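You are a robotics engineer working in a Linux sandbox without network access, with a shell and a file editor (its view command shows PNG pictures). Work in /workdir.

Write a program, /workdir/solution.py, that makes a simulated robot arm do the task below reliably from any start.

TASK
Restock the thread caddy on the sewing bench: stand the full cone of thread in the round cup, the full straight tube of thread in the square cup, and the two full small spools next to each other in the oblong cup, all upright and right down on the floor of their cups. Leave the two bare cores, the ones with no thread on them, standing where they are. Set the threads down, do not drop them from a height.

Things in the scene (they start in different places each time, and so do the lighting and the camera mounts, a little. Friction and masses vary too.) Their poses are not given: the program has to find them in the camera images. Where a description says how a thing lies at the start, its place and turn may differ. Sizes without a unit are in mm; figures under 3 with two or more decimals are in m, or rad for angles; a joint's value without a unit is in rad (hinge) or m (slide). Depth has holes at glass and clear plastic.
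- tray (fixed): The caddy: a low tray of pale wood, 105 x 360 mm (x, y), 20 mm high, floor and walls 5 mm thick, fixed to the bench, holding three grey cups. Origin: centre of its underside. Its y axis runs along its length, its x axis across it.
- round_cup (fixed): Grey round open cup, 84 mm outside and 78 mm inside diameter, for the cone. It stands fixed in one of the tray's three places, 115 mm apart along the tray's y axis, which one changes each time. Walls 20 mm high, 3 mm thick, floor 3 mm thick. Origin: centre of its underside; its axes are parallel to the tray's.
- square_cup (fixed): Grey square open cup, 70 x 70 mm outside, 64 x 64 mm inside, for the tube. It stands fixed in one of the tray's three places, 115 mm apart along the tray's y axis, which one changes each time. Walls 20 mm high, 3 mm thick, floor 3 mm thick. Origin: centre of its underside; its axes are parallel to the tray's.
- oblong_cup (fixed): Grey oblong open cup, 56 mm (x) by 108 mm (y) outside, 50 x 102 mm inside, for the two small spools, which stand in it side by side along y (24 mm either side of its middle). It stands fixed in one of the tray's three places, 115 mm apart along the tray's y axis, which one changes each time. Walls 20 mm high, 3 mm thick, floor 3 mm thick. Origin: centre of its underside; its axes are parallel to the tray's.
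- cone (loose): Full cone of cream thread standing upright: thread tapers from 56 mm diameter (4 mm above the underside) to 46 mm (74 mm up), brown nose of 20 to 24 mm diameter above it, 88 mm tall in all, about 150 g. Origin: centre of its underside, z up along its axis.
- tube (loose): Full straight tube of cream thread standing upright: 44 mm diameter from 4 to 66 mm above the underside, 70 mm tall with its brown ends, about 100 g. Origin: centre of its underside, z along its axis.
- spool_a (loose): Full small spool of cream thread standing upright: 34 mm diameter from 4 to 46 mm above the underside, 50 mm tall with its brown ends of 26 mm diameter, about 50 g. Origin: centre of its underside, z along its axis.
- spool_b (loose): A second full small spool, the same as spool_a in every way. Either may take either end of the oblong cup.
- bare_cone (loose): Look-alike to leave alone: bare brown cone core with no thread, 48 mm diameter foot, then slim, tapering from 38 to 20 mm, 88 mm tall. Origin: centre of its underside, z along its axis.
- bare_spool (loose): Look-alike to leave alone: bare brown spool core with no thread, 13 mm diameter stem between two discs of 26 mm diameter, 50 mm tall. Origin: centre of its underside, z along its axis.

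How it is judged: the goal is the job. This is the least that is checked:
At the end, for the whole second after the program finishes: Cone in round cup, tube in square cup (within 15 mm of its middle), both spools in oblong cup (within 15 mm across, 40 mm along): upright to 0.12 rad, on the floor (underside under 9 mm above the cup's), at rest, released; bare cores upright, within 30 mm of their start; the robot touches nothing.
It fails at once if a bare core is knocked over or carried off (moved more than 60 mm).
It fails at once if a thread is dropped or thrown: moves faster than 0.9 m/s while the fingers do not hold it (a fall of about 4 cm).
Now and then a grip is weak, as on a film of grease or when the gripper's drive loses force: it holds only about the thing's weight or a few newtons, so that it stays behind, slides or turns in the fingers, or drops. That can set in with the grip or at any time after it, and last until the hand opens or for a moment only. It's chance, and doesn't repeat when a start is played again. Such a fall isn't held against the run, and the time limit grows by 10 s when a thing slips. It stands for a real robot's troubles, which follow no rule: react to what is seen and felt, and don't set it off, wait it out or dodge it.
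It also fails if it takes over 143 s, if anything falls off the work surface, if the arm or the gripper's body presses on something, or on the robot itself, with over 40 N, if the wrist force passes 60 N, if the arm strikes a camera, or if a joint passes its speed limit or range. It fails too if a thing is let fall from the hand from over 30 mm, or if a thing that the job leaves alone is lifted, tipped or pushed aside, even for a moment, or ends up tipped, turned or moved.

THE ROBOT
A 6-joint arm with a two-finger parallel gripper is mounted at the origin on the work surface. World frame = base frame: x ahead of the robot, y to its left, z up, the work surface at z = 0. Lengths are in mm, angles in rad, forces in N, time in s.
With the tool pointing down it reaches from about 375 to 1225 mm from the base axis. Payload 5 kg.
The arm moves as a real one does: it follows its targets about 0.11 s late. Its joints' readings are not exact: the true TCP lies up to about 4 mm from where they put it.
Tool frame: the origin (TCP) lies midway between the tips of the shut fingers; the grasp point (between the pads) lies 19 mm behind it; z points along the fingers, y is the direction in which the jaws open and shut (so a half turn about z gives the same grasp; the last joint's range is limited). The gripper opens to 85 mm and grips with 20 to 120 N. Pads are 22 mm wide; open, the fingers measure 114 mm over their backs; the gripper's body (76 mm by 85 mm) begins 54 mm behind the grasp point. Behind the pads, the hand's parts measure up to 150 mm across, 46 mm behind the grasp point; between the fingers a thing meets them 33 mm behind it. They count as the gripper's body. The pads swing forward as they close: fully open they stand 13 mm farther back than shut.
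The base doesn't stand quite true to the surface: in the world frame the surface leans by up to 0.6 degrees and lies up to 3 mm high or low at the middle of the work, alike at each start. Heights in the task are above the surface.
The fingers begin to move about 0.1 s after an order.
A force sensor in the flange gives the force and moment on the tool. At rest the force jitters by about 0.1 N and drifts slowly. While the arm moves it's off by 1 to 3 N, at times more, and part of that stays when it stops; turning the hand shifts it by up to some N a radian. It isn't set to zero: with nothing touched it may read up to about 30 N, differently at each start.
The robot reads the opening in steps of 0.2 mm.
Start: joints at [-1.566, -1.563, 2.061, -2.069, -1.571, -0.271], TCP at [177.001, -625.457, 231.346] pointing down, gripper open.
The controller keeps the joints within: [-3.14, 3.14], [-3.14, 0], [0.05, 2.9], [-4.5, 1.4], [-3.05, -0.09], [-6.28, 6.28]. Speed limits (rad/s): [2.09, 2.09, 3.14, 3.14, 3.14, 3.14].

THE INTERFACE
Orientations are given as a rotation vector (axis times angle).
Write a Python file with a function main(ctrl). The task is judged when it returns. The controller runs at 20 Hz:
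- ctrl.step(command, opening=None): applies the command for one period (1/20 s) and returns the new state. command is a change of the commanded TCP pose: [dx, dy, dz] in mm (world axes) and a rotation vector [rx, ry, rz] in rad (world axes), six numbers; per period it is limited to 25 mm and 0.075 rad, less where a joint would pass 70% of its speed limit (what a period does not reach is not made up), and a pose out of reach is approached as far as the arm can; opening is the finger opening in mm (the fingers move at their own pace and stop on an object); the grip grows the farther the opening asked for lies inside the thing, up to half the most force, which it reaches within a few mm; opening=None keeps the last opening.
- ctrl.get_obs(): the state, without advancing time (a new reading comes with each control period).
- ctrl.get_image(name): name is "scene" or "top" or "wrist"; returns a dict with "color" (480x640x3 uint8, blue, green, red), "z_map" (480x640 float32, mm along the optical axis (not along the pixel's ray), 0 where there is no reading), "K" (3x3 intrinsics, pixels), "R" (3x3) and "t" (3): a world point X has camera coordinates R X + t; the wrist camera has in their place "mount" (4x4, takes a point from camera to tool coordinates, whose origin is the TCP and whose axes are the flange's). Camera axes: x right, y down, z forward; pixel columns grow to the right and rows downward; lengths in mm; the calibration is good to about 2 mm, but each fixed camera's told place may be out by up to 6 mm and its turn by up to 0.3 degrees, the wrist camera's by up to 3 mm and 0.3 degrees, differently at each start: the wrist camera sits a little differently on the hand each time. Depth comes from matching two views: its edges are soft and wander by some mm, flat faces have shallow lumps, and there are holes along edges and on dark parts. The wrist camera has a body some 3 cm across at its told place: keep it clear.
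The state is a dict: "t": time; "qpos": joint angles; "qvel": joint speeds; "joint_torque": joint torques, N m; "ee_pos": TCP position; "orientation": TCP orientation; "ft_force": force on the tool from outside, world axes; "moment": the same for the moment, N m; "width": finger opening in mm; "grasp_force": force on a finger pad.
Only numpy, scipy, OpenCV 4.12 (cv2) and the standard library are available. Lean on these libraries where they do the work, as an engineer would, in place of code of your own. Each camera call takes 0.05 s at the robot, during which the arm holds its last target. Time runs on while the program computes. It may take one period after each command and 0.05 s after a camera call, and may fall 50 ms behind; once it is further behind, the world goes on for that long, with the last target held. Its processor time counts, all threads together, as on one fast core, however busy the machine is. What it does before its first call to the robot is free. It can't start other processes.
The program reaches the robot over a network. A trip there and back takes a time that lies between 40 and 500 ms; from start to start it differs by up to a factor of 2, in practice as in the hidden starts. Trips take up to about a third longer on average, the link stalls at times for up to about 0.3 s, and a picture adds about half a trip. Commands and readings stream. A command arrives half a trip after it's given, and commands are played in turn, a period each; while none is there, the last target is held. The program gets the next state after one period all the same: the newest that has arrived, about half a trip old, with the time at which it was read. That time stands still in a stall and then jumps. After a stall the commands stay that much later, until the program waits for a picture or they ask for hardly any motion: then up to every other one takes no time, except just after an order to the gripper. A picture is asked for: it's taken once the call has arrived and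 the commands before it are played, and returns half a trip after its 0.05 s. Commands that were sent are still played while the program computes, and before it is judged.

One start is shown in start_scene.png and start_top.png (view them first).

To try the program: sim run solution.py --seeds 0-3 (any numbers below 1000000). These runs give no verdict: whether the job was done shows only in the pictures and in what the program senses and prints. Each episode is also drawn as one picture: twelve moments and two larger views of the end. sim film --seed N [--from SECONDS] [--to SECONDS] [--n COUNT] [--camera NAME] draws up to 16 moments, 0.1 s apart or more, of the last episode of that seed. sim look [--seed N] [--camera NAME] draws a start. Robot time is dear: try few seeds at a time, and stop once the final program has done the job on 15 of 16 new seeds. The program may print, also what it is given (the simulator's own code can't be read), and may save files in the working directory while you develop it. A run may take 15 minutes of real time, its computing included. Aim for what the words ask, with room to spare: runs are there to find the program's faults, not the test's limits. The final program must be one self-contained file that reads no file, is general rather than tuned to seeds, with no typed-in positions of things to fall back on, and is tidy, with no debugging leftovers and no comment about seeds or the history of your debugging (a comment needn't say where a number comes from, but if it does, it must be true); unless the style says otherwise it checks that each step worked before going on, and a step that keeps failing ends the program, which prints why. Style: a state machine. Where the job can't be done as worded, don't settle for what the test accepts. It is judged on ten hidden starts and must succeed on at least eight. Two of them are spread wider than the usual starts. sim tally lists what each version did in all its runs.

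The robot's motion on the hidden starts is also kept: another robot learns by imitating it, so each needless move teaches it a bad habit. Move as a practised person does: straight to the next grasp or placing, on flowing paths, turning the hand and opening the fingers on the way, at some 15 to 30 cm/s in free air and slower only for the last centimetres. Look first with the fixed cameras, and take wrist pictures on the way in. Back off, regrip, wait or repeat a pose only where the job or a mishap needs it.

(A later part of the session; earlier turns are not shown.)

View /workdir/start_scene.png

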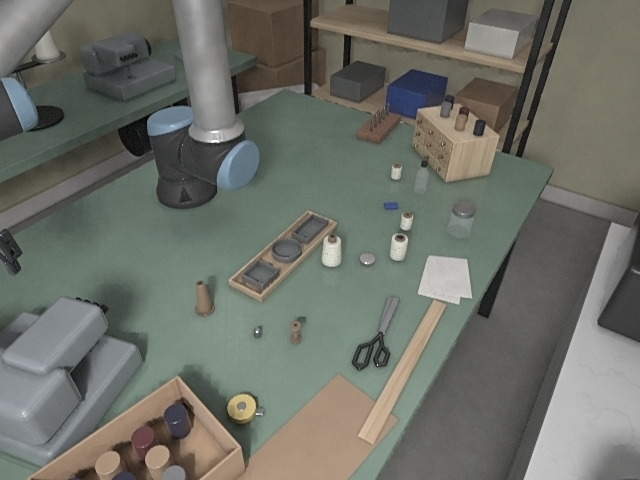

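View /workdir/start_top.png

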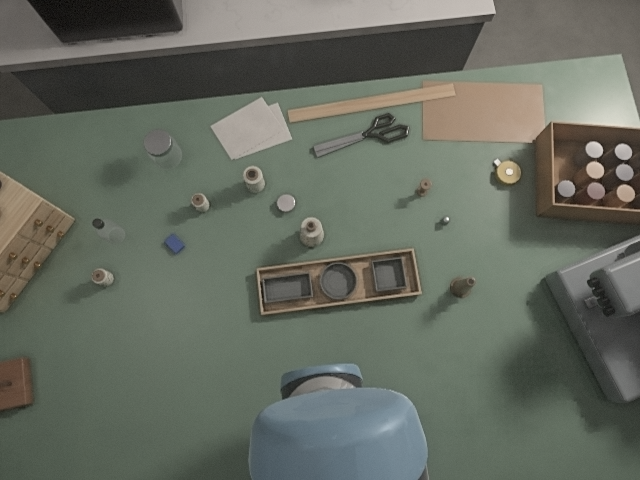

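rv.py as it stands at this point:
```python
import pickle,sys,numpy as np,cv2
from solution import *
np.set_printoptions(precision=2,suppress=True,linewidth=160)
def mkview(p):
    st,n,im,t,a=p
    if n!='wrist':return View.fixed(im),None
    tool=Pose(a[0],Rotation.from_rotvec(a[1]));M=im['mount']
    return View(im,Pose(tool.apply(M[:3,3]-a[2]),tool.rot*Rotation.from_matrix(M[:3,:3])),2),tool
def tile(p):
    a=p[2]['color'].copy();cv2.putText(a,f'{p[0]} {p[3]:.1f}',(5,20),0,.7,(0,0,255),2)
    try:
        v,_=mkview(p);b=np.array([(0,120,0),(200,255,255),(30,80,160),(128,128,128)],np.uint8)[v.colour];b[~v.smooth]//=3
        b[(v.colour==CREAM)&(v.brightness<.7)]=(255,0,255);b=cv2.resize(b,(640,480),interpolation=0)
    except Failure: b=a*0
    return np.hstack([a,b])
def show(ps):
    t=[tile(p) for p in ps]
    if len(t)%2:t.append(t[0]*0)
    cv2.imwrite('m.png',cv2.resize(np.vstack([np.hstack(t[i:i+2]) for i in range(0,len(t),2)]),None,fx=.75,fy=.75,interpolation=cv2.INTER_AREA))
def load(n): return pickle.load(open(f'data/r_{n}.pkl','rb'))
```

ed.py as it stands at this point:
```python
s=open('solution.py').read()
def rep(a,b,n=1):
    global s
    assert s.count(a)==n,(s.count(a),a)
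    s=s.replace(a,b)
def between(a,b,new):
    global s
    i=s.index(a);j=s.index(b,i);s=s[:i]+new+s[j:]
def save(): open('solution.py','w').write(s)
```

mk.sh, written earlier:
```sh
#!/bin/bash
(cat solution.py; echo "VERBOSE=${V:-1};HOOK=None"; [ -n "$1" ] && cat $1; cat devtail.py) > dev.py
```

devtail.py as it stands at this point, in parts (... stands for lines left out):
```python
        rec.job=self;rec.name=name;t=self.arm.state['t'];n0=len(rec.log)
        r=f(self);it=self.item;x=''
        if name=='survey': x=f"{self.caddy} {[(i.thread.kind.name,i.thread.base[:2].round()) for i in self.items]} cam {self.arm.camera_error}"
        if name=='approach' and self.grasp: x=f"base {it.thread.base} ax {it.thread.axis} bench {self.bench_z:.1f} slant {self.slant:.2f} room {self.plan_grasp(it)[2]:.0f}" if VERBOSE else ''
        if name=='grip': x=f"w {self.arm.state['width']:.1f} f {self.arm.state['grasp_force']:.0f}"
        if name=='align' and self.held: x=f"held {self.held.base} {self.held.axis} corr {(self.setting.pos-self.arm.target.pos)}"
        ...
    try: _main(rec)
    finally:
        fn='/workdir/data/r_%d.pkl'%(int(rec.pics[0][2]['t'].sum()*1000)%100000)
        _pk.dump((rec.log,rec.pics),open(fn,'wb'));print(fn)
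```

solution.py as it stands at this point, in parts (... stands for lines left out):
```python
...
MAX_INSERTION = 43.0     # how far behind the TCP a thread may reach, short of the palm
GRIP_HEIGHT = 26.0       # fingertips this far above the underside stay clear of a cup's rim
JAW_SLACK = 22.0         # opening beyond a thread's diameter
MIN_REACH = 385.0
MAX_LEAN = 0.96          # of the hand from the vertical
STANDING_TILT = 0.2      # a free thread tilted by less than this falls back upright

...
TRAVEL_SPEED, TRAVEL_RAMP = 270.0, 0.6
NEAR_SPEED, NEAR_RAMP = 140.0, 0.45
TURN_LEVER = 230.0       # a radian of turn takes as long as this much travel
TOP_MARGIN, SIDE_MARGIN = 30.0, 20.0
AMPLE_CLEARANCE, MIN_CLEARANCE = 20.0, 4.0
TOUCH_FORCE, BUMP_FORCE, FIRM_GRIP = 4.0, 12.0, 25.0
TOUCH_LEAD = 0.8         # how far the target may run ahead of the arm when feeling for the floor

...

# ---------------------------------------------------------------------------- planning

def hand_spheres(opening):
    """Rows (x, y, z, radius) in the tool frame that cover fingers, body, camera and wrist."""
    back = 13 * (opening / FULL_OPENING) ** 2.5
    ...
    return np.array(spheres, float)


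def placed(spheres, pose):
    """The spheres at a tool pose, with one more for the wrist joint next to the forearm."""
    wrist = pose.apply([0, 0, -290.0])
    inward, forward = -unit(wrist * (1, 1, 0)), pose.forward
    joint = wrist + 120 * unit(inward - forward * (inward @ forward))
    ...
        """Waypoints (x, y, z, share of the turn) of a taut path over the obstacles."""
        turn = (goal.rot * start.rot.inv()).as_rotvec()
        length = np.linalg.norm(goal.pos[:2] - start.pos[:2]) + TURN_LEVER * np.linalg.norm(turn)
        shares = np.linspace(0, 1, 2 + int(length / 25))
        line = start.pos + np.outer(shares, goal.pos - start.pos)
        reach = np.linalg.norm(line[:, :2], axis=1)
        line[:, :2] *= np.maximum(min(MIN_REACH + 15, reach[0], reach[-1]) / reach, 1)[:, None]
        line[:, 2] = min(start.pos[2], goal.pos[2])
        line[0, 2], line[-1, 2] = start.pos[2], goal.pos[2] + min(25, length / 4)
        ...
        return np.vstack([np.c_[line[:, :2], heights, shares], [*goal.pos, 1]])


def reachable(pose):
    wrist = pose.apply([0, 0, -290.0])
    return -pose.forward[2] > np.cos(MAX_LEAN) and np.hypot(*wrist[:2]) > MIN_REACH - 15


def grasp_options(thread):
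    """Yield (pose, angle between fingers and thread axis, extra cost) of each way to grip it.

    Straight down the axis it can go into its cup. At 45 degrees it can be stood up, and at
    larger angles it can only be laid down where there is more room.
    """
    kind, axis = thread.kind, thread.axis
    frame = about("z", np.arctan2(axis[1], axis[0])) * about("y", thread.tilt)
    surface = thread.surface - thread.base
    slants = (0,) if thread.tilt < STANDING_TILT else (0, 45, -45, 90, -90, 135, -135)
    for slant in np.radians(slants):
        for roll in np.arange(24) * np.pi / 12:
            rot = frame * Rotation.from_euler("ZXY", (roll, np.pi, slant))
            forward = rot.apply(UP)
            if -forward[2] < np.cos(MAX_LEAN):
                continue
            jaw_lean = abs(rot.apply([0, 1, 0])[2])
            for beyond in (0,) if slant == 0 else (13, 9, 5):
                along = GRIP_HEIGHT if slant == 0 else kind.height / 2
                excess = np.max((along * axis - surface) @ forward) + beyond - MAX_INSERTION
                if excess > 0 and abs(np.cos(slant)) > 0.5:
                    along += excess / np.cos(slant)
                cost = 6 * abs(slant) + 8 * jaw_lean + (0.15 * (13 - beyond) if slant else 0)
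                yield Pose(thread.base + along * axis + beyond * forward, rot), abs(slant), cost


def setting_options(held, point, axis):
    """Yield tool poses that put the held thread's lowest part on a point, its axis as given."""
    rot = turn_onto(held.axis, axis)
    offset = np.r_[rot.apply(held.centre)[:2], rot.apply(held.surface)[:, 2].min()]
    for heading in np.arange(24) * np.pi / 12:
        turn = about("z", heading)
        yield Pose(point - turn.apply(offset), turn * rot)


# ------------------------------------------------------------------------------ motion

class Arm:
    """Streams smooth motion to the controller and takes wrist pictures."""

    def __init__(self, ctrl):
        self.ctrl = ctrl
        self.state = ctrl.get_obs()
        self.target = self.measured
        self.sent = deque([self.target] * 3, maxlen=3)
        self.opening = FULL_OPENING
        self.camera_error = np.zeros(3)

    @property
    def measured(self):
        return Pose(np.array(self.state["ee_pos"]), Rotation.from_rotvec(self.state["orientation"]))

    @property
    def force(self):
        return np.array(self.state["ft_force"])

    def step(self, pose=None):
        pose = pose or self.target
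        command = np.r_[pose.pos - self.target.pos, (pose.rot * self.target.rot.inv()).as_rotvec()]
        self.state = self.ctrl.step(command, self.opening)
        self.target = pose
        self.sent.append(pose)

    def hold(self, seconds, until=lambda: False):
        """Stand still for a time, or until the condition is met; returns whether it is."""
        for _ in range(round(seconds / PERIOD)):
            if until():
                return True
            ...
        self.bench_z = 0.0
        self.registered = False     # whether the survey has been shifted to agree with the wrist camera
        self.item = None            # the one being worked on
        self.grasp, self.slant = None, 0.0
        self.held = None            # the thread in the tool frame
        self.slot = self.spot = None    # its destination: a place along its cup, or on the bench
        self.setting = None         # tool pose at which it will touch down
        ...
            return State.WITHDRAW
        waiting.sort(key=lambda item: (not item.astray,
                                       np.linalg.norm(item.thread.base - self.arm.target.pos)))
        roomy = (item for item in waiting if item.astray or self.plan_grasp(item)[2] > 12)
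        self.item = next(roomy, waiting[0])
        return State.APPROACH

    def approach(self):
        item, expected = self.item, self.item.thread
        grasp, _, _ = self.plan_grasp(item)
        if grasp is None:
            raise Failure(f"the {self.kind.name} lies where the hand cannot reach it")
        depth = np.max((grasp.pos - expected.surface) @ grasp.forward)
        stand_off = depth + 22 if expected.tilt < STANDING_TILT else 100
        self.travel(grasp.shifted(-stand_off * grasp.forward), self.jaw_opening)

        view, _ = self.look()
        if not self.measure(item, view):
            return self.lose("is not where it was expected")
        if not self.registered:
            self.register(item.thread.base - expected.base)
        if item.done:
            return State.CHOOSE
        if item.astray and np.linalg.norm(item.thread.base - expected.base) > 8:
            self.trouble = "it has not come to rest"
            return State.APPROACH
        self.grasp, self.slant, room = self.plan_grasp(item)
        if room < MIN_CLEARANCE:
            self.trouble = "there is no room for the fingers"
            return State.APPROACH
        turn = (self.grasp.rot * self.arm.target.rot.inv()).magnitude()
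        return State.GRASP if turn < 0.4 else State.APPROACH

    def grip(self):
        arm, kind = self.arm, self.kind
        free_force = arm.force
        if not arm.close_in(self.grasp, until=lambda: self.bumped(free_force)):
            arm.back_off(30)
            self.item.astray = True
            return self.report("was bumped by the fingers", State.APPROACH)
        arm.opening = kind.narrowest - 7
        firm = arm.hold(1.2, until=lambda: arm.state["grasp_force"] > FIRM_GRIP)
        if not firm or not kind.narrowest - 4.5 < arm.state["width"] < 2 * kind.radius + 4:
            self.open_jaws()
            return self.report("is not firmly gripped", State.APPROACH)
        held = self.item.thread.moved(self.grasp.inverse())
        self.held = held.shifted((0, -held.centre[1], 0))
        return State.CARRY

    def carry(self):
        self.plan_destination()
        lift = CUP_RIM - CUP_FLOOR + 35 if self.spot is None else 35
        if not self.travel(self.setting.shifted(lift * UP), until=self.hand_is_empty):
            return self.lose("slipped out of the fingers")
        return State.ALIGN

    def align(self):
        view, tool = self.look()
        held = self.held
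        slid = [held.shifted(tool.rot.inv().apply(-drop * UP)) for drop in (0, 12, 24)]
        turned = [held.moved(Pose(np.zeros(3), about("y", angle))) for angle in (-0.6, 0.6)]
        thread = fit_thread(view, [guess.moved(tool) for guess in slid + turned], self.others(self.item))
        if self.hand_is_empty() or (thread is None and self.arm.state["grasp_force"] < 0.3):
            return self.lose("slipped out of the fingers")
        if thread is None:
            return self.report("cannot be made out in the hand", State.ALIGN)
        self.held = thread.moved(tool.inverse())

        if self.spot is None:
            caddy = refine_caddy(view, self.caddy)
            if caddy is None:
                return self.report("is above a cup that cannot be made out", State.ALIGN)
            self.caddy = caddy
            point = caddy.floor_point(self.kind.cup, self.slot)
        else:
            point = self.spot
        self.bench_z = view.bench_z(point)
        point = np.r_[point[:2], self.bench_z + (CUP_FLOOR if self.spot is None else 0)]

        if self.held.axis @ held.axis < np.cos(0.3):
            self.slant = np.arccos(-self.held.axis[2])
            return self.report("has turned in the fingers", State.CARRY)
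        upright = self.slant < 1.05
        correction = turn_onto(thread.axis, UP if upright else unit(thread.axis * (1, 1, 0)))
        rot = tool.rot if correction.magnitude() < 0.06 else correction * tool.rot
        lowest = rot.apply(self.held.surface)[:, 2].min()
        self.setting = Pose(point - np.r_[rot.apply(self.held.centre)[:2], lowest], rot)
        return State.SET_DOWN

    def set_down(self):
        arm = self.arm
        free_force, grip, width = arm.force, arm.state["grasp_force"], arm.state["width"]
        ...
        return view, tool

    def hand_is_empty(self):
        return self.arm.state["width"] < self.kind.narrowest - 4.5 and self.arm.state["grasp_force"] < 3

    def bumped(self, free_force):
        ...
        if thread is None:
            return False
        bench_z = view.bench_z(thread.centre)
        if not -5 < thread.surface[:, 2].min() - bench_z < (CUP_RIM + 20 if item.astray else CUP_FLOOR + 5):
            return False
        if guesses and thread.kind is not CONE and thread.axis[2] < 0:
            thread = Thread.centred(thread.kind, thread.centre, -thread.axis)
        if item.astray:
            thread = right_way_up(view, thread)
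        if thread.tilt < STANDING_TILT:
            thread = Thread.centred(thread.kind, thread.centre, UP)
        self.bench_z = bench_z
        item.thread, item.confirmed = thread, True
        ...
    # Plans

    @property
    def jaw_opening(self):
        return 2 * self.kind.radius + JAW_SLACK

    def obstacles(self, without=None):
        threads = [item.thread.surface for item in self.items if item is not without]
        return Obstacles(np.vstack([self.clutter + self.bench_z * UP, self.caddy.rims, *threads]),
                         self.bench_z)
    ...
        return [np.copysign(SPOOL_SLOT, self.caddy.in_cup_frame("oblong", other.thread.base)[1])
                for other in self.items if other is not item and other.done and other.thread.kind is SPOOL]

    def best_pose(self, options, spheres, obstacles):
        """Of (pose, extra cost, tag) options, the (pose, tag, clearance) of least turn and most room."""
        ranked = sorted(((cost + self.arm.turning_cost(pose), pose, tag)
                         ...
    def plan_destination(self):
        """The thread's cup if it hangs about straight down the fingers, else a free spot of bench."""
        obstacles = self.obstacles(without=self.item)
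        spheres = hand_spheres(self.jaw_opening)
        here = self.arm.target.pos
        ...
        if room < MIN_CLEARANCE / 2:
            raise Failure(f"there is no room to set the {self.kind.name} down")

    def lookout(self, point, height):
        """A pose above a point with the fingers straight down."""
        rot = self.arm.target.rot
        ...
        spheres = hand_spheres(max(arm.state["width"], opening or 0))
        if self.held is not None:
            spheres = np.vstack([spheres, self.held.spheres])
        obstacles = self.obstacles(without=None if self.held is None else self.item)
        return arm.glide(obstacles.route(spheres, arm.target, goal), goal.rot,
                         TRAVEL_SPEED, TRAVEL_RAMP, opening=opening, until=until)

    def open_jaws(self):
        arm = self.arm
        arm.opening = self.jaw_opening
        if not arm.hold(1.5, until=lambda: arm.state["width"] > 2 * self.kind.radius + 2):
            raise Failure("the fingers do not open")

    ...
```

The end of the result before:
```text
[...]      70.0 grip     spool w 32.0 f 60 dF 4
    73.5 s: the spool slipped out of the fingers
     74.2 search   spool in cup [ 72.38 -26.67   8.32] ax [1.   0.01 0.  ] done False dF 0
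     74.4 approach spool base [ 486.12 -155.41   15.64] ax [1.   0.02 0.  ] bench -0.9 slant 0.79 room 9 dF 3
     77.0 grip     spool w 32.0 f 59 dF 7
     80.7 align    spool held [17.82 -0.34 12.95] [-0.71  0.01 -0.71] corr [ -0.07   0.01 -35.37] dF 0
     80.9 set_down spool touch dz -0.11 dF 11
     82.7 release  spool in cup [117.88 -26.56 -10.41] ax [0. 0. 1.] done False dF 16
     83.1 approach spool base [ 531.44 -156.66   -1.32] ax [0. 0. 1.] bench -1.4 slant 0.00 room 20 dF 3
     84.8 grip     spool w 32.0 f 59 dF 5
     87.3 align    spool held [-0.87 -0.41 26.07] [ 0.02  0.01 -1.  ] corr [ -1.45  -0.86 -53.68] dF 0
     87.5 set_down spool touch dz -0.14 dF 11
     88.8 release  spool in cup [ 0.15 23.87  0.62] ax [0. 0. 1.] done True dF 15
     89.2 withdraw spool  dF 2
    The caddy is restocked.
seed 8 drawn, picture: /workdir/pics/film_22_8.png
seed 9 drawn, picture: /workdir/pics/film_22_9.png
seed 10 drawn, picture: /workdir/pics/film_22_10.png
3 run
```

```bash
cd /workdir; python3 - <<'E'
from rv import *
a=[p for p in load(36769)[1] if p[1]=='wrist'];b=[p for p in load(33623)[1] if p[1]=='wrist']
show(a[2:4]+b[2:5]+[p for p in b if 17<p[3]<22])
E
```

View /workdir/m.png

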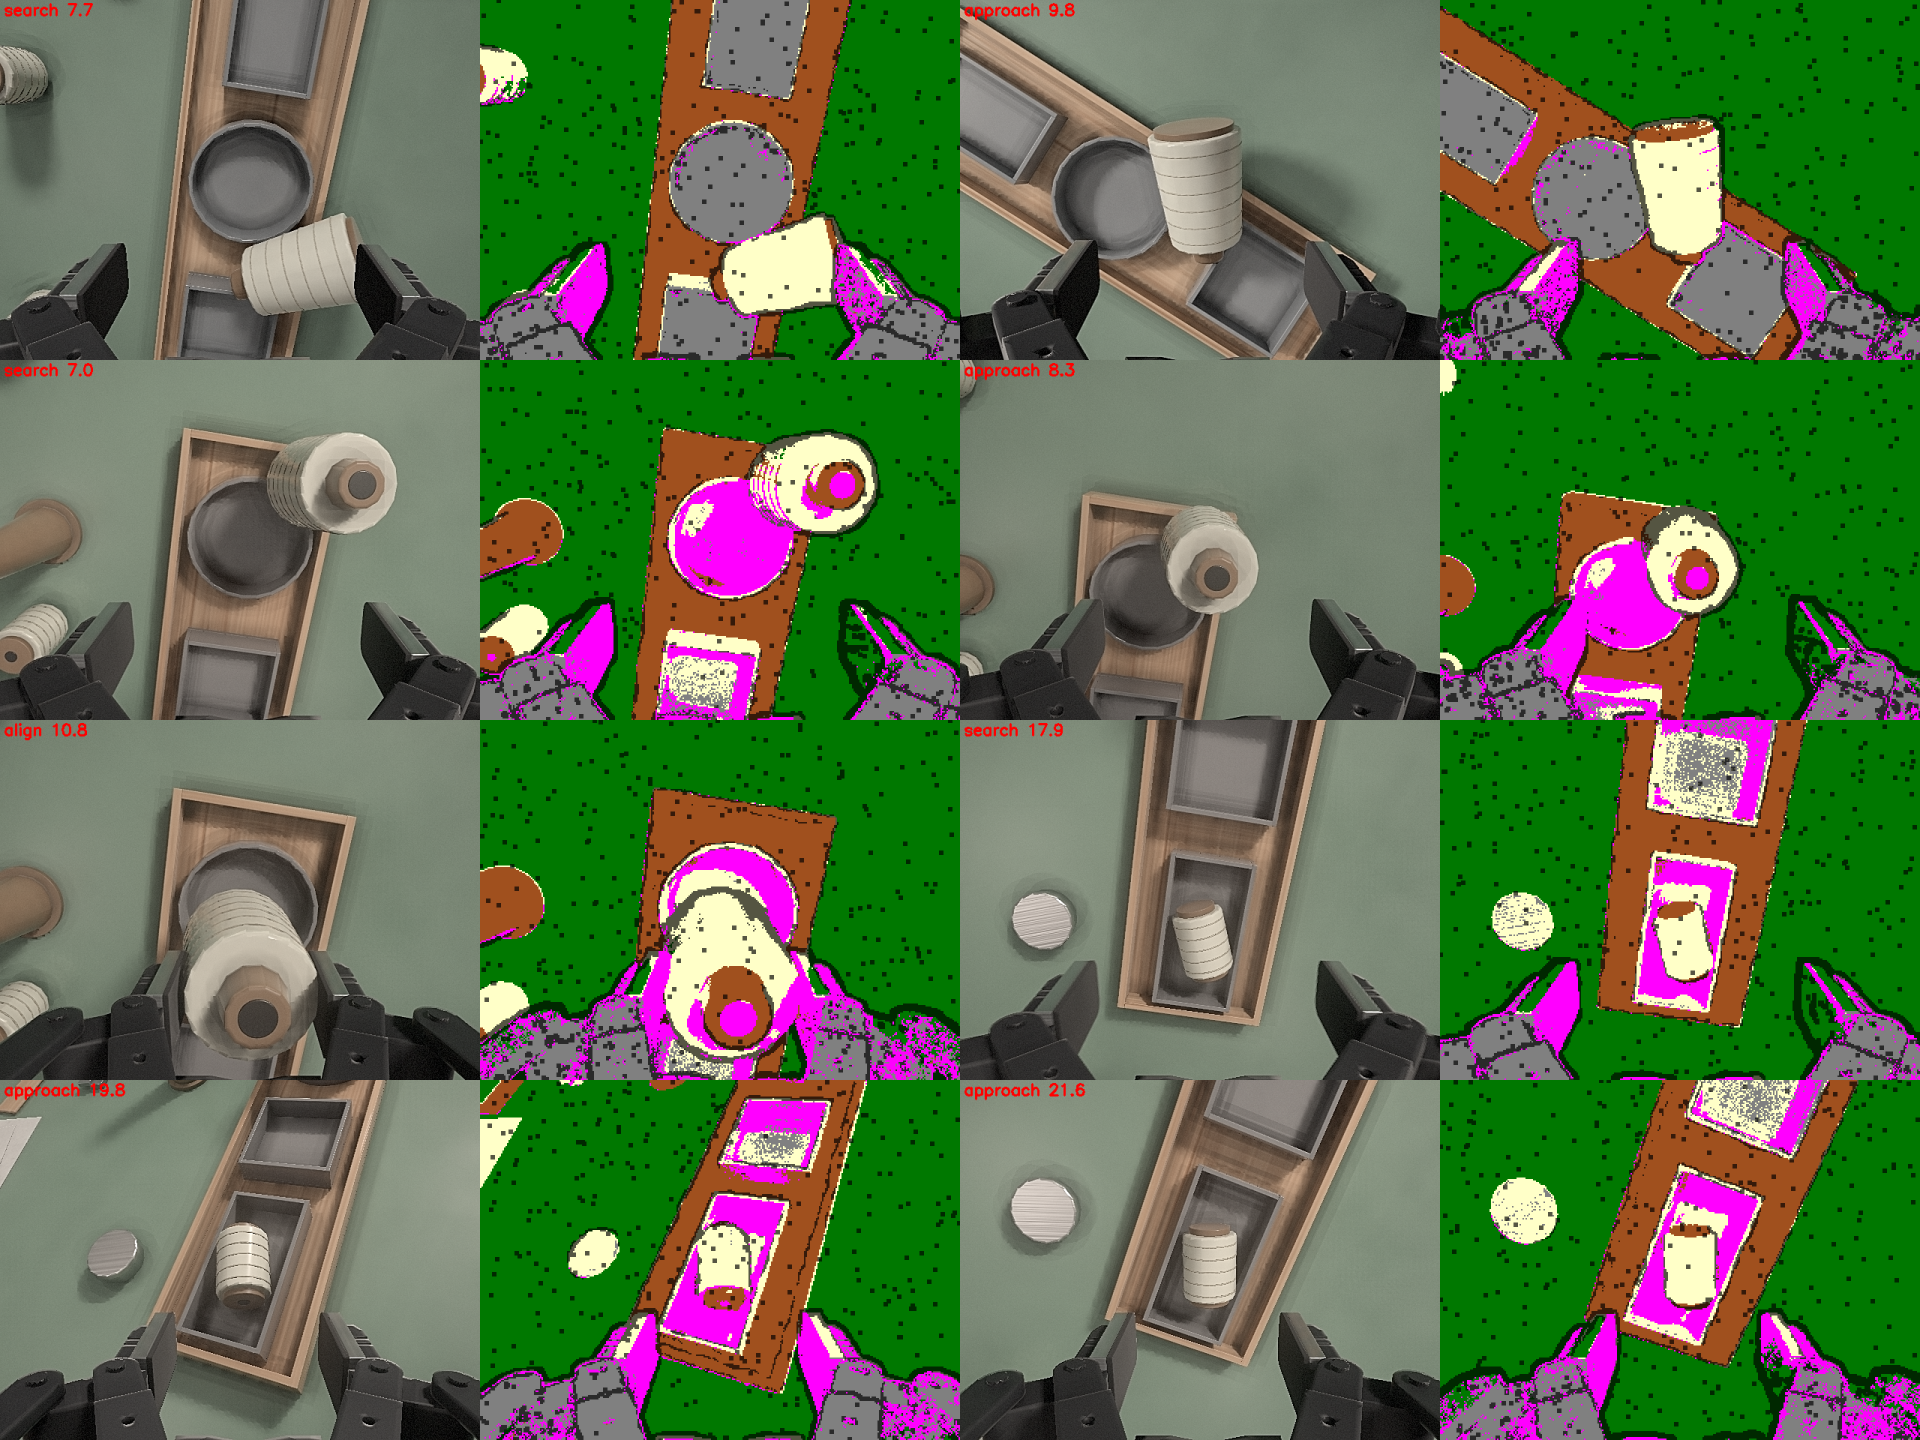

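```bash
cd /workdir; python3 - <<'E'
from ed import *
between("def reachable(","# ------------------------------------------------------------------------------ motion",'''def reachable(pose):
    wrist = pose.apply([0, 0, -290.0])
    return -pose.forward[2] > np.cos(MAX_LEAN) and np.hypot(*wrist[:2]) > MIN_REACH - 25


@dataclass(frozen=True)
class Grasp:
    """A way to grip a thread.

    The slant is the angle between the fingers and the thread's axis. Without slant the thread
    can go into its cup, at 45 degrees it can be stood up, and at more it can only be laid down
    where there is more room.
    """
    pose: Pose
    slant: float
    narrowest: float    # of the thread between the pads
    widest: float

    @property
    def opening(self):
        return min(self.widest + JAW_SLACK, FULL_OPENING)

    @property
    def spheres(self):
        """The hand both open and shut, as the pads swing forward when they close."""
        return np.vstack([hand_spheres(self.opening), hand_spheres(self.narrowest)[:FINGERTIPS]])


def grasp_options(thread):
    """Yield (cost, grasp) for each way to grip a thread."""
    kind, axis = thread.kind, thread.axis
    frame = about("z", np.arctan2(axis[1], axis[0])) * about("y", thread.tilt)
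    surface = thread.surface - thread.base
    standing = thread.tilt < STANDING_TILT
    for slant in np.radians((0,) if standing else (0, 45, -45, 90, -90, 135, -135)):
        for roll in np.arange(24) * np.pi / 12:
            rot = frame * Rotation.from_euler("ZXY", (roll, np.pi, slant))
            _, jaws, forward = rot.as_matrix().T
            if -forward[2] < np.cos(MAX_LEAN):
                continue
            for beyond in (13, 9, 5) if slant else (0,):    # the TCP's distance past the axis
                along = kind.height / 2 if slant else GRIP_HEIGHT
                excess = np.max((along * axis - surface) @ forward) + beyond - MAX_INSERTION
                if excess > 0 and abs(np.cos(slant)) > 0.5:
                    along += excess / np.cos(slant)
                pose = Pose(thread.base + along * axis + beyond * forward, rot)
                cost = 6 * abs(slant) + 8 * abs(jaws[2]) + 0.15 * (13 - beyond)
                yield cost, Grasp(pose, abs(slant), kind.narrowest, 2 * kind.radius)
    if not standing and kind.height < FULL_OPENING - 10:    # by its two ends, as out of a cup
        for end in (-1, 1):
            rot = Rotation.align_vectors([end * axis, -UP], [(0, 1, 0), UP], weights=(np.inf, 1))[0]
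            for beyond in (8, 3, -1, -4):
                pose = Pose(thread.centre + beyond * rot.apply(UP), rot)
                yield 12 - 0.15 * beyond, Grasp(pose, np.pi / 2, kind.height, kind.height)


def setting_pose(held, point, rot):
    """The tool pose that rests the held thread on a point, with the hand turned as given."""
    return Pose(point - np.r_[rot.apply(held.centre)[:2], rot.apply(held.surface)[:, 2].min()], rot)


def setting_options(held, point, upright):
    """Tool poses, all the way round, that stand or lay the held thread on a point."""
    rot = (turn_onto(held.axis, UP) if upright else
           Rotation.align_vectors([(1, 0, 0), -UP], [held.axis, UP], weights=(np.inf, 1))[0])
    offset = setting_pose(held, np.zeros(3), rot).pos
    turns = (about("z", heading) for heading in np.arange(24) * np.pi / 12)
    return [Pose(point + turn.apply(offset), turn * rot) for turn in turns]


''')
between("def hand_spheres(","def placed(",'''FINGERTIPS = 4


def hand_spheres(opening):
    """Rows (x, y, z, radius) in the tool frame that cover the hand and wrist, fingertips first."""
    back = 13 * (opening / FULL_OPENING) ** 2.5
    half = opening / 2
    spheres = [(x, side * (half + 7), -back - depth, 7.5)
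               for depth in (6.5, 19, 32) for side in (-1, 1) for x in (-5.5, 5.5)]
    for side in (-1, 1):
        spheres += [(0, side * (half + 12), -back - 50, 16), (0, side * (32 + 0.6 * half), -68, 19),
                    (0, side * 48, -88, 24), (-16, side * 20, -97, 24), (16, side * 20, -97, 24)]
    camera, flange, wrist = (68, 0, -142, 28), (0, 0, -190, 55), (0, 0, -WRIST_LENGTH, 80)
    return np.array(spheres + [camera, flange, wrist], float)


''')
rep("pose.apply([0, 0, -290.0])","pose.apply(-WRIST_LENGTH * UP)",2)
rep("MIN_REACH = 385.0\n","WRIST_LENGTH = 290.0     # from the TCP to the wrist's centre\nMIN_REACH = 375.0\n")
rep("min(MIN_REACH + 15,","min(MIN_REACH + 25,")
between("    def approach(self):","    def set_down(self):",'''    def approach(self):
        item, expected = self.item, self.item.thread
        self.grasp, _ = self.plan_grasp(item)
        if self.grasp is None:
            raise Failure(f"the {self.kind.name} lies where the hand cannot reach it")
        pose = self.grasp.pose
        insertion = np.max((pose.pos - expected.surface) @ pose.forward)
        stand_off = insertion + 22 if expected.tilt < STANDING_TILT else FAR_STAND_OFF
        self.travel(pose.shifted(-stand_off * pose.forward), self.grasp.opening)

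        view, _ = self.look()
        if not self.measure(item, view):
            return self.lose("is not where it was expected")
        if not self.registered:
            self.register(item.thread.base - expected.base)
        if item.done:
            return State.CHOOSE
        if item.astray and np.linalg.norm(item.thread.base - expected.base) > 8:
            return self.report("has moved, or lies the other way round", State.APPROACH)
        self.grasp, room = self.plan_grasp(item)
        if room < MIN_CLEARANCE:
            item.visits["no room"] += 1
            if item.visits["no room"] > 2:
                raise Failure(f"there is no room for the fingers round the {self.kind.name}")
            return State.APPROACH
        turn = (self.grasp.pose.rot * pose.rot.inv()).magnitude()
        return State.GRASP if turn < 0.4 and self.grasp.opening == self.arm.opening else State.APPROACH

    def grip(self):
        arm, grasp = self.arm, self.grasp
        free_force = arm.force
        if not arm.close_in(grasp.pose, until=lambda: self.bumped(free_force)):
            arm.back_off(30)
            self.item.astray = True
            return self.report("was bumped by the fingers", State.APPROACH)
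        arm.opening = grasp.narrowest - 7
        firm = arm.hold(1.2, until=lambda: arm.state["grasp_force"] > FIRM_GRIP)
        if not firm or not grasp.narrowest - 4.5 < arm.state["width"] < grasp.widest + 4:
            self.open_jaws()
            return self.report("is not firmly gripped", State.APPROACH)
        held = self.item.thread.moved(grasp.pose.inverse())
        self.held = held.shifted((0, -held.centre[1], 0))
        return State.CARRY

    def carry(self):
        self.plan_destination()
        lift = 35 + (CUP_RIM - CUP_FLOOR if self.spot is None else 0)
        if not self.travel(self.setting.shifted(lift * UP), until=self.hand_is_empty):
            return self.lose("slipped out of the fingers")
        return State.ALIGN

    def align(self):
        view, tool = self.look()
        held = self.held
        slid = [held.shifted(tool.rot.inv().apply(-drop * UP)) for drop in (0, 12, 24)]
        turned = [held.moved(Pose(np.zeros(3), about("y", angle))) for angle in (-0.6, 0.6)]
        thread = fit_thread(view, [guess.moved(tool) for guess in slid + turned], self.others(self.item))
        if self.hand_is_empty() or (thread is None and self.arm.state["grasp_force"] < 0.3):
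            return self.lose("slipped out of the fingers")
        if thread is None:
            return self.report("cannot be made out in the hand", State.ALIGN)
        self.held = thread.moved(tool.inverse())
        if self.held.axis @ held.axis < np.cos(0.3):
            return self.report("has turned in the fingers", State.CARRY)

        if self.spot is None:
            caddy = refine_caddy(view, self.caddy)
            if caddy is None:
                return self.report("is above a cup that cannot be made out", State.ALIGN)
            self.caddy = caddy
            point = view.on_bench(caddy.floor_point(self.kind.cup, self.slot)[:2], CUP_FLOOR)
        else:
            point = view.on_bench(self.spot[:2])
        self.bench_z = view.bench_z(point)
        correction = turn_onto(thread.axis, UP if thread.tilt < np.pi / 4 else unit(thread.axis * (1, 1, 0)))
        rot = tool.rot if correction.magnitude() < 0.06 else correction * tool.rot
        self.setting = setting_pose(self.held, point, rot)
        return State.SET_DOWN

''')
rep("self.plan_grasp(item)[2] > 12","self.plan_grasp(item)[1] > 12")
rep('''        self.grasp, self.slant = None, 0.0
''','''        self.grasp = None
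''')
rep('''self.arm.state["width"] < self.kind.narrowest - 4.5''','''self.arm.state["width"] < self.grasp.narrowest - 4.5''')
rep('''    @property
    def jaw_opening(self):
        return 2 * self.kind.radius + JAW_SLACK

''','')
between("    def best_pose(","    def lookout(",'''    def best_option(self, options, obstacles):
        """Of (cost, grasp, tag) options, the one with least turn and most room: (grasp, tag, room)."""
        ranked = sorted(((cost + self.arm.turning_cost(grasp.pose), grasp, tag)
                         for cost, grasp, tag in options if reachable(grasp.pose)), key=lambda o: o[0])
        best, least = (None, None, -np.inf), np.inf
        for cost, grasp, tag in ranked:
            if cost >= least:
                break
            pose, spheres = grasp.pose, grasp.spheres
            room = obstacles.clearance(spheres, pose)
            if room > 0 and pose.forward[2] > -0.95:
                room = min(room, *(obstacles.clearance(spheres, pose.shifted(-back * pose.forward))
                                   for back in (20, 50, FAR_STAND_OFF)))
            cost += 0.25 * (AMPLE_CLEARANCE - room) + 2 * max(MIN_CLEARANCE + 2 - room, 0)
            cost += 20 * (room < MIN_CLEARANCE)
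            if cost < least:
                best, least = (grasp, tag, room), cost
        return best

    def plan_grasp(self, item):
        """The best grasp and the room it leaves round the hand."""
        options = ((cost, grasp, None) for cost, grasp in grasp_options(item.thread))
        grasp, _, room = self.best_option(options, self.obstacles(without=item))
        return grasp, room

    def plan_destination(self):
        """The thread's cup if it hangs about straight down the fingers, else a free spot of bench."""
        obstacles = self.obstacles(without=self.item)
        here, held = self.arm.target.pos, self.held
        slant = np.arccos(np.clip(-held.axis[2], -1, 1))
        if slant < 0.3:
            slots = {-SPOOL_SLOT, SPOOL_SLOT} - set(self.taken_slots(self.item)) if self.kind is SPOOL else {0}
            options = [(np.linalg.norm(pose.pos - here) / 200, replace(self.grasp, pose=pose), slot)
                       for slot in slots
                       for pose in setting_options(held, self.caddy.floor_point(self.kind.cup, slot), True)]
            self.spot = None
            best, self.slot, room = self.best_option(options, obstacles)
        else:
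            upright = slant < MAX_LEAN - 0.02
            spots = self.free_spots[np.argsort(np.linalg.norm(self.free_spots - here[:2], axis=1))[:200]]
            gaps = cdist(spots, obstacles.tops[:, :2]).min(axis=1)
            spots = thin(spots[gaps > min(55 if upright else 85, np.percentile(gaps, 90))][:40], 10)
            # A thread laid across the arm's reach can be taken from either end afterwards.
            options = [(np.linalg.norm(spot - here) / 150 + 3 * abs(pose.rot.apply(held.axis)[:2] @ unit(spot[:2])),
                        replace(self.grasp, pose=pose), spot)
                       for spot in np.c_[spots, np.full(len(spots), self.bench_z)]
                       for pose in setting_options(held, spot, upright)]
            best, self.spot, room = self.best_option(options, obstacles)
        if room < MIN_CLEARANCE / 2:
            raise Failure(f"there is no room to set the {self.kind.name} down")
        self.setting = best.pose

''')
rep("self.jaw_opening","self.grasp.opening",2)
rep('''arm.state["width"] > 2 * self.kind.radius + 2''','''arm.state["width"] > self.grasp.widest + 2''')
rep("TOP_MARGIN, SIDE_MARGIN = 30.0, 20.0\n","TOP_MARGIN, SIDE_MARGIN = 30.0, 20.0\nFAR_STAND_OFF = 100.0    # for looking at a toppled thread\n")
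rep('''        if not -5 < thread.surface[:, 2].min() - bench_z < (CUP_RIM + 20 if item.astray else CUP_FLOOR + 5):
''','''        lowest = thread.surface[:, 2].min() - bench_z
        if not -5 < lowest < (CUP_RIM + 20 if item.astray else CUP_FLOOR + 5):
''')
rep('''        if thread.tilt < STANDING_TILT:
            thread = Thread.centred''','''        if thread.tilt < STANDING_TILT and lowest < CUP_FLOOR + 4:
            thread = Thread.centred''')
rep('''        obstacles = self.obstacles(without=None if self.held is None else self.item)
        return arm.glide(obstacles.route(spheres, arm.target, goal), goal.rot,
                         TRAVEL_SPEED, TRAVEL_RAMP, opening=opening, until=until)
''','''        obstacles = self.obstacles(without=None if self.held is None else self.item)
        return arm.glide(obstacles.route(spheres, arm.target, goal), goal.rot,
                         TRAVEL_SPEED, TRAVEL_RAMP, opening=opening, until=until)
''')
rep('''        shares = np.linspace(0, 1, 2 + int(length / 25))
''','''        if length + abs(goal.pos[2] - start.pos[2]) < SIDE_MARGIN:
            return np.array([[*goal.pos, 1]])
        shares = np.linspace(0, 1, 2 + int(length / 25))
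''')
import ed;ed.save()
s=open('devtail.py').read()
s=s.replace("slant {self.slant:.2f} room {self.plan_grasp(it)[2]:.0f}","slant {self.grasp.slant:.2f} w {self.grasp.widest} room {self.obstacles(it).clearance(self.grasp.spheres,self.grasp.pose):.0f}")
s=s.replace("_pk.dump((rec.log,rec.pics)","_pk.dump((rec.log,rec.pics[:30])")
open('devtail.py','w').write(s)
E
./mk.sh i1.py;  sim run dev.py --seeds 8-9 | cut -c1-160 | grep -v -e survey -e ' carry '
```

```text
seed 8: ran (53.11 s, 0.72 s of it while the program computed)
  peaks (forces smoothed over 0.04 s; joint_speed as a share of its limit): {'wrist_N': 16.66, 'joint_speed': 0.37}
  printed:
      0.6 approach cone  base [ 545.59 -216.73   -0.3 ] ax [0. 0. 1.] bench -0.9 slant 0.00 w 56 room 20 dF 3
      3.8 grip     cone  w 47.1 f 55 dF 51
    6.9 s: the cone slipped out of the fingers
      7.5 search   cone  in cup [ -4.91 -20.64  27.16] ax [-0.47  0.84  0.28] done False dF 0
      7.7 approach cone  base [434.26   4.86  34.06] ax [-0.47  0.84  0.28] bench 1.0 slant 0.79 w 56 room 12 dF 2
      9.3 grip     cone  w 48.2 f 30 dF 9
     12.8 align    cone  held [39.13  0.06 26.89] [-0.71 -0.   -0.71] corr [  0.24  -0.45 -34.72] dF 0
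     13.0 set_down cone  touch dz 0.39 dF 11
     14.6 release  cone  in cup [104.93  15.23  -5.64] ax [0. 0. 1.] done False dF 17
     15.1 approach cone  base [538.79  52.75   1.59] ax [0. 0. 1.] bench 1.1 slant 0.00 w 56 room 20 dF 4
     16.8 grip     cone  w 47.1 f 53 dF 56
     19.3 align    cone  held [-0.35  0.16 45.2 ] [-0.  0. -1.] corr [ -5.25   0.68 -50.3 ] dF 0
     19.5 set_down cone  touch dz 0.68 dF 16
     20.6 release  cone  in cup [-0.13  0.01  1.02] ax [0. 0. 1.] done True dF 19
     21.1 approach spool base [595.24  -0.55   1.28] ax [0. 0. 1.] bench 1.0 slant 0.00 w 34 room 20 dF 4
     23.0 grip     spool w 32.0 f 56 dF 29
    25.6 s: the spool slipped out of the fingers
     26.3 search   spool in cup [ 2.72 24.72 -7.48] ax [-0.  0.  1.] done False dF 3
     27.8 search   spool in cup [ 2.72 24.72 -7.48] ax [-0.  0.  1.] done False dF 3
     29.2 search   spool in cup [ 2.72 24.72 -7.48] ax [-0.  0.  1.] done False dF 2
     30.9 search   spool in cup [ 2.72 24.72 -7.48] ax [-0.  0.  1.] done False dF 2
     32.3 search   spool in cup [ 2.72 24.72 -7.48] ax [-0.  0.  1.] done False dF 2
     33.9 search   spool in cup [ 2.72 24.72 -7.48] ax [-0.  0.  1.] done False dF 2
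     35.4 search   spool in cup [ 2.72 24.72 -7.48] ax [-0.  0.  1.] done False dF 2
     37.1 search   spool in cup [ 2.72 24.72 -7.48] ax [-0.  0.  1.] done False dF 4
     40.6 search   spool in cup [ 2.72 24.72 -7.48] ax [-0.  0.  1.] done False dF 3
     44.2 search   spool in cup [ 2.72 24.72 -7.48] ax [-0.  0.  1.] done False dF 2
     46.0 search   spool in cup [ 2.72 24.72 -7.48] ax [-0.  0.  1.] done False dF 3
     48.2 search   spool in cup [ 2.72 24.72 -7.48] ax [-0.  0.  1.] done False dF 3
    Stopped: cannot find a thread that has gone astray (spool); last trouble: it slipped out of the fingers
    /workdir/data/r_36769.pkl
seed 9: ran (48.83 s, 0.66 s of it while the program computed)
  peaks (forces smoothed over 0.04 s; joint_speed as a share of its limit): {'wrist_N': 18.81, 'joint_speed': 0.43}
  printed:
      0.7 approach cone  base [ 391.19 -299.62   -1.6 ] ax [0. 0. 1.] bench -2.3 slant 0.00 w 56 room 20 dF 2
      3.2 grip     cone  w 46.6 f 60 dF 12
    6.1 s: the cone slipped out of the fingers
      6.8 search   cone  in cup [-88.66 -36.45  22.37] ax [-0.99 -0.12 -0.08] done False dF 0
      7.0 approach cone  base [ 433.69 -169.72   27.17] ax [-0.99 -0.12 -0.08] bench -1.4 slant 1.57 w 56 room 20 dF 4
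      9.5 grip     cone  w 49.5 f 33 dF 39
     12.7 align    cone  held [43.94 -0.52 -4.55] [-1.    0.01 -0.01] corr [  0.11   0.01 -34.77] dF 0
     12.9 set_down cone  touch dz -1.04 dF 7
     14.9 release  cone  in cup [ -35.55 -113.14   21.52] ax [-0.5  -0.86 -0.08] done False dF 3
     15.5 approach cone  base [ 493.91 -240.43   27.18] ax [-0.49 -0.87 -0.08] bench -1.4 slant 1.57 w 56 room 20 dF 2
     16.7 grip     cone  w 49.5 f 32 dF 40
     19.0 align    cone  held [43.94 -0.14 -4.25] [-1.   -0.   -0.01] corr [  0.18  -0.03 -34.1 ] dF 0
     19.2 set_down cone  touch dz -1.00 dF 5
     21.2 release  cone  in cup [ -38.92 -118.23   21.53] ax [-0.5  -0.86 -0.08] done False dF 3
     21.8 approach cone  base [ 491.07 -245.95   27.01] ax [-0.5  -0.86 -0.08] bench -1.5 slant 1.57 w 56 room 20 dF 2
     23.0 grip     cone  w 49.5 f 31 dF 39
     25.2 align    cone  held [44.21 -0.25 -4.5 ] [-1.  0. -0.] corr [ -0.06  -0.2  -34.22] dF 0
     25.5 set_down cone  touch dz 0.90 dF 11
     27.0 release  cone  in cup [ -33.47 -109.6    21.73] ax [-0.49 -0.87 -0.08] done False dF 2
     27.5 approach cone  base [ 495.26 -236.31   27.26] ax [-0.48 -0.87 -0.08] bench -1.4 slant 1.57 w 56 room 20 dF 3
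     28.7 grip     cone  w 49.5 f 32 dF 41
     31.0 align    cone  held [43.85  0.05 -4.34] [-1. -0. -0.] corr [  0.14   0.09 -34.22] dF 0
     31.2 set_down cone  touch dz -0.78 dF 5
     33.2 release  cone  in cup [ -38.94 -118.27   21.66] ax [-0.5  -0.86 -0.08] done False dF 4
     33.7 approach cone  base [ 491.3  -245.9    26.98] ax [-0.51 -0.86 -0.08] bench -1.5 slant 1.57 w 56 room 20 dF 2
     34.9 grip     cone  w 49.5 f 32 dF 39
     37.2 align    cone  held [43.82 -0.35 -4.47] [-1.    0.01 -0.  ] corr [  0.13   0.13 -34.17] dF 0
     37.4 set_down cone  touch dz -0.97 dF 6
     39.4 release  cone  in cup [ -39.29 -117.9    21.49] ax [-0.49 -0.87 -0.08] done False dF 4
     40.0 approach cone  base [ 490.92 -245.6    26.93] ax [-0.49 -0.87 -0.08] bench -1.5 slant 1.57 w 56 room 20 dF 3
     41.1 grip     cone  w 49.5 f 32 dF 40
     43.4 align    cone  held [43.94 -0.11 -4.27] [-1.    0.   -0.01] corr [  0.1    0.01 -34.04] dF 0
     43.6 set_down cone  touch dz -1.03 dF 6
     45.6 release  cone  in cup [ -38.99 -118.23   21.59] ax [-0.5  -0.86 -0.08] done False dF 3
     46.2 approach cone  base [ 490.78 -245.57   27.16] ax [-0.5  -0.86 -0.08] bench -1.5 slant 1.57 w 56 room 20 dF 3
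    Stopped: cannot grip the thread (cone); last trouble: it slipped out of the fingers
    /workdir/data/r_33623.pkl
seed 8 drawn, picture: /workdir/pics/film_24_8.png
seed 9 drawn, picture: /workdir/pics/film_24_9.png
2 run
```

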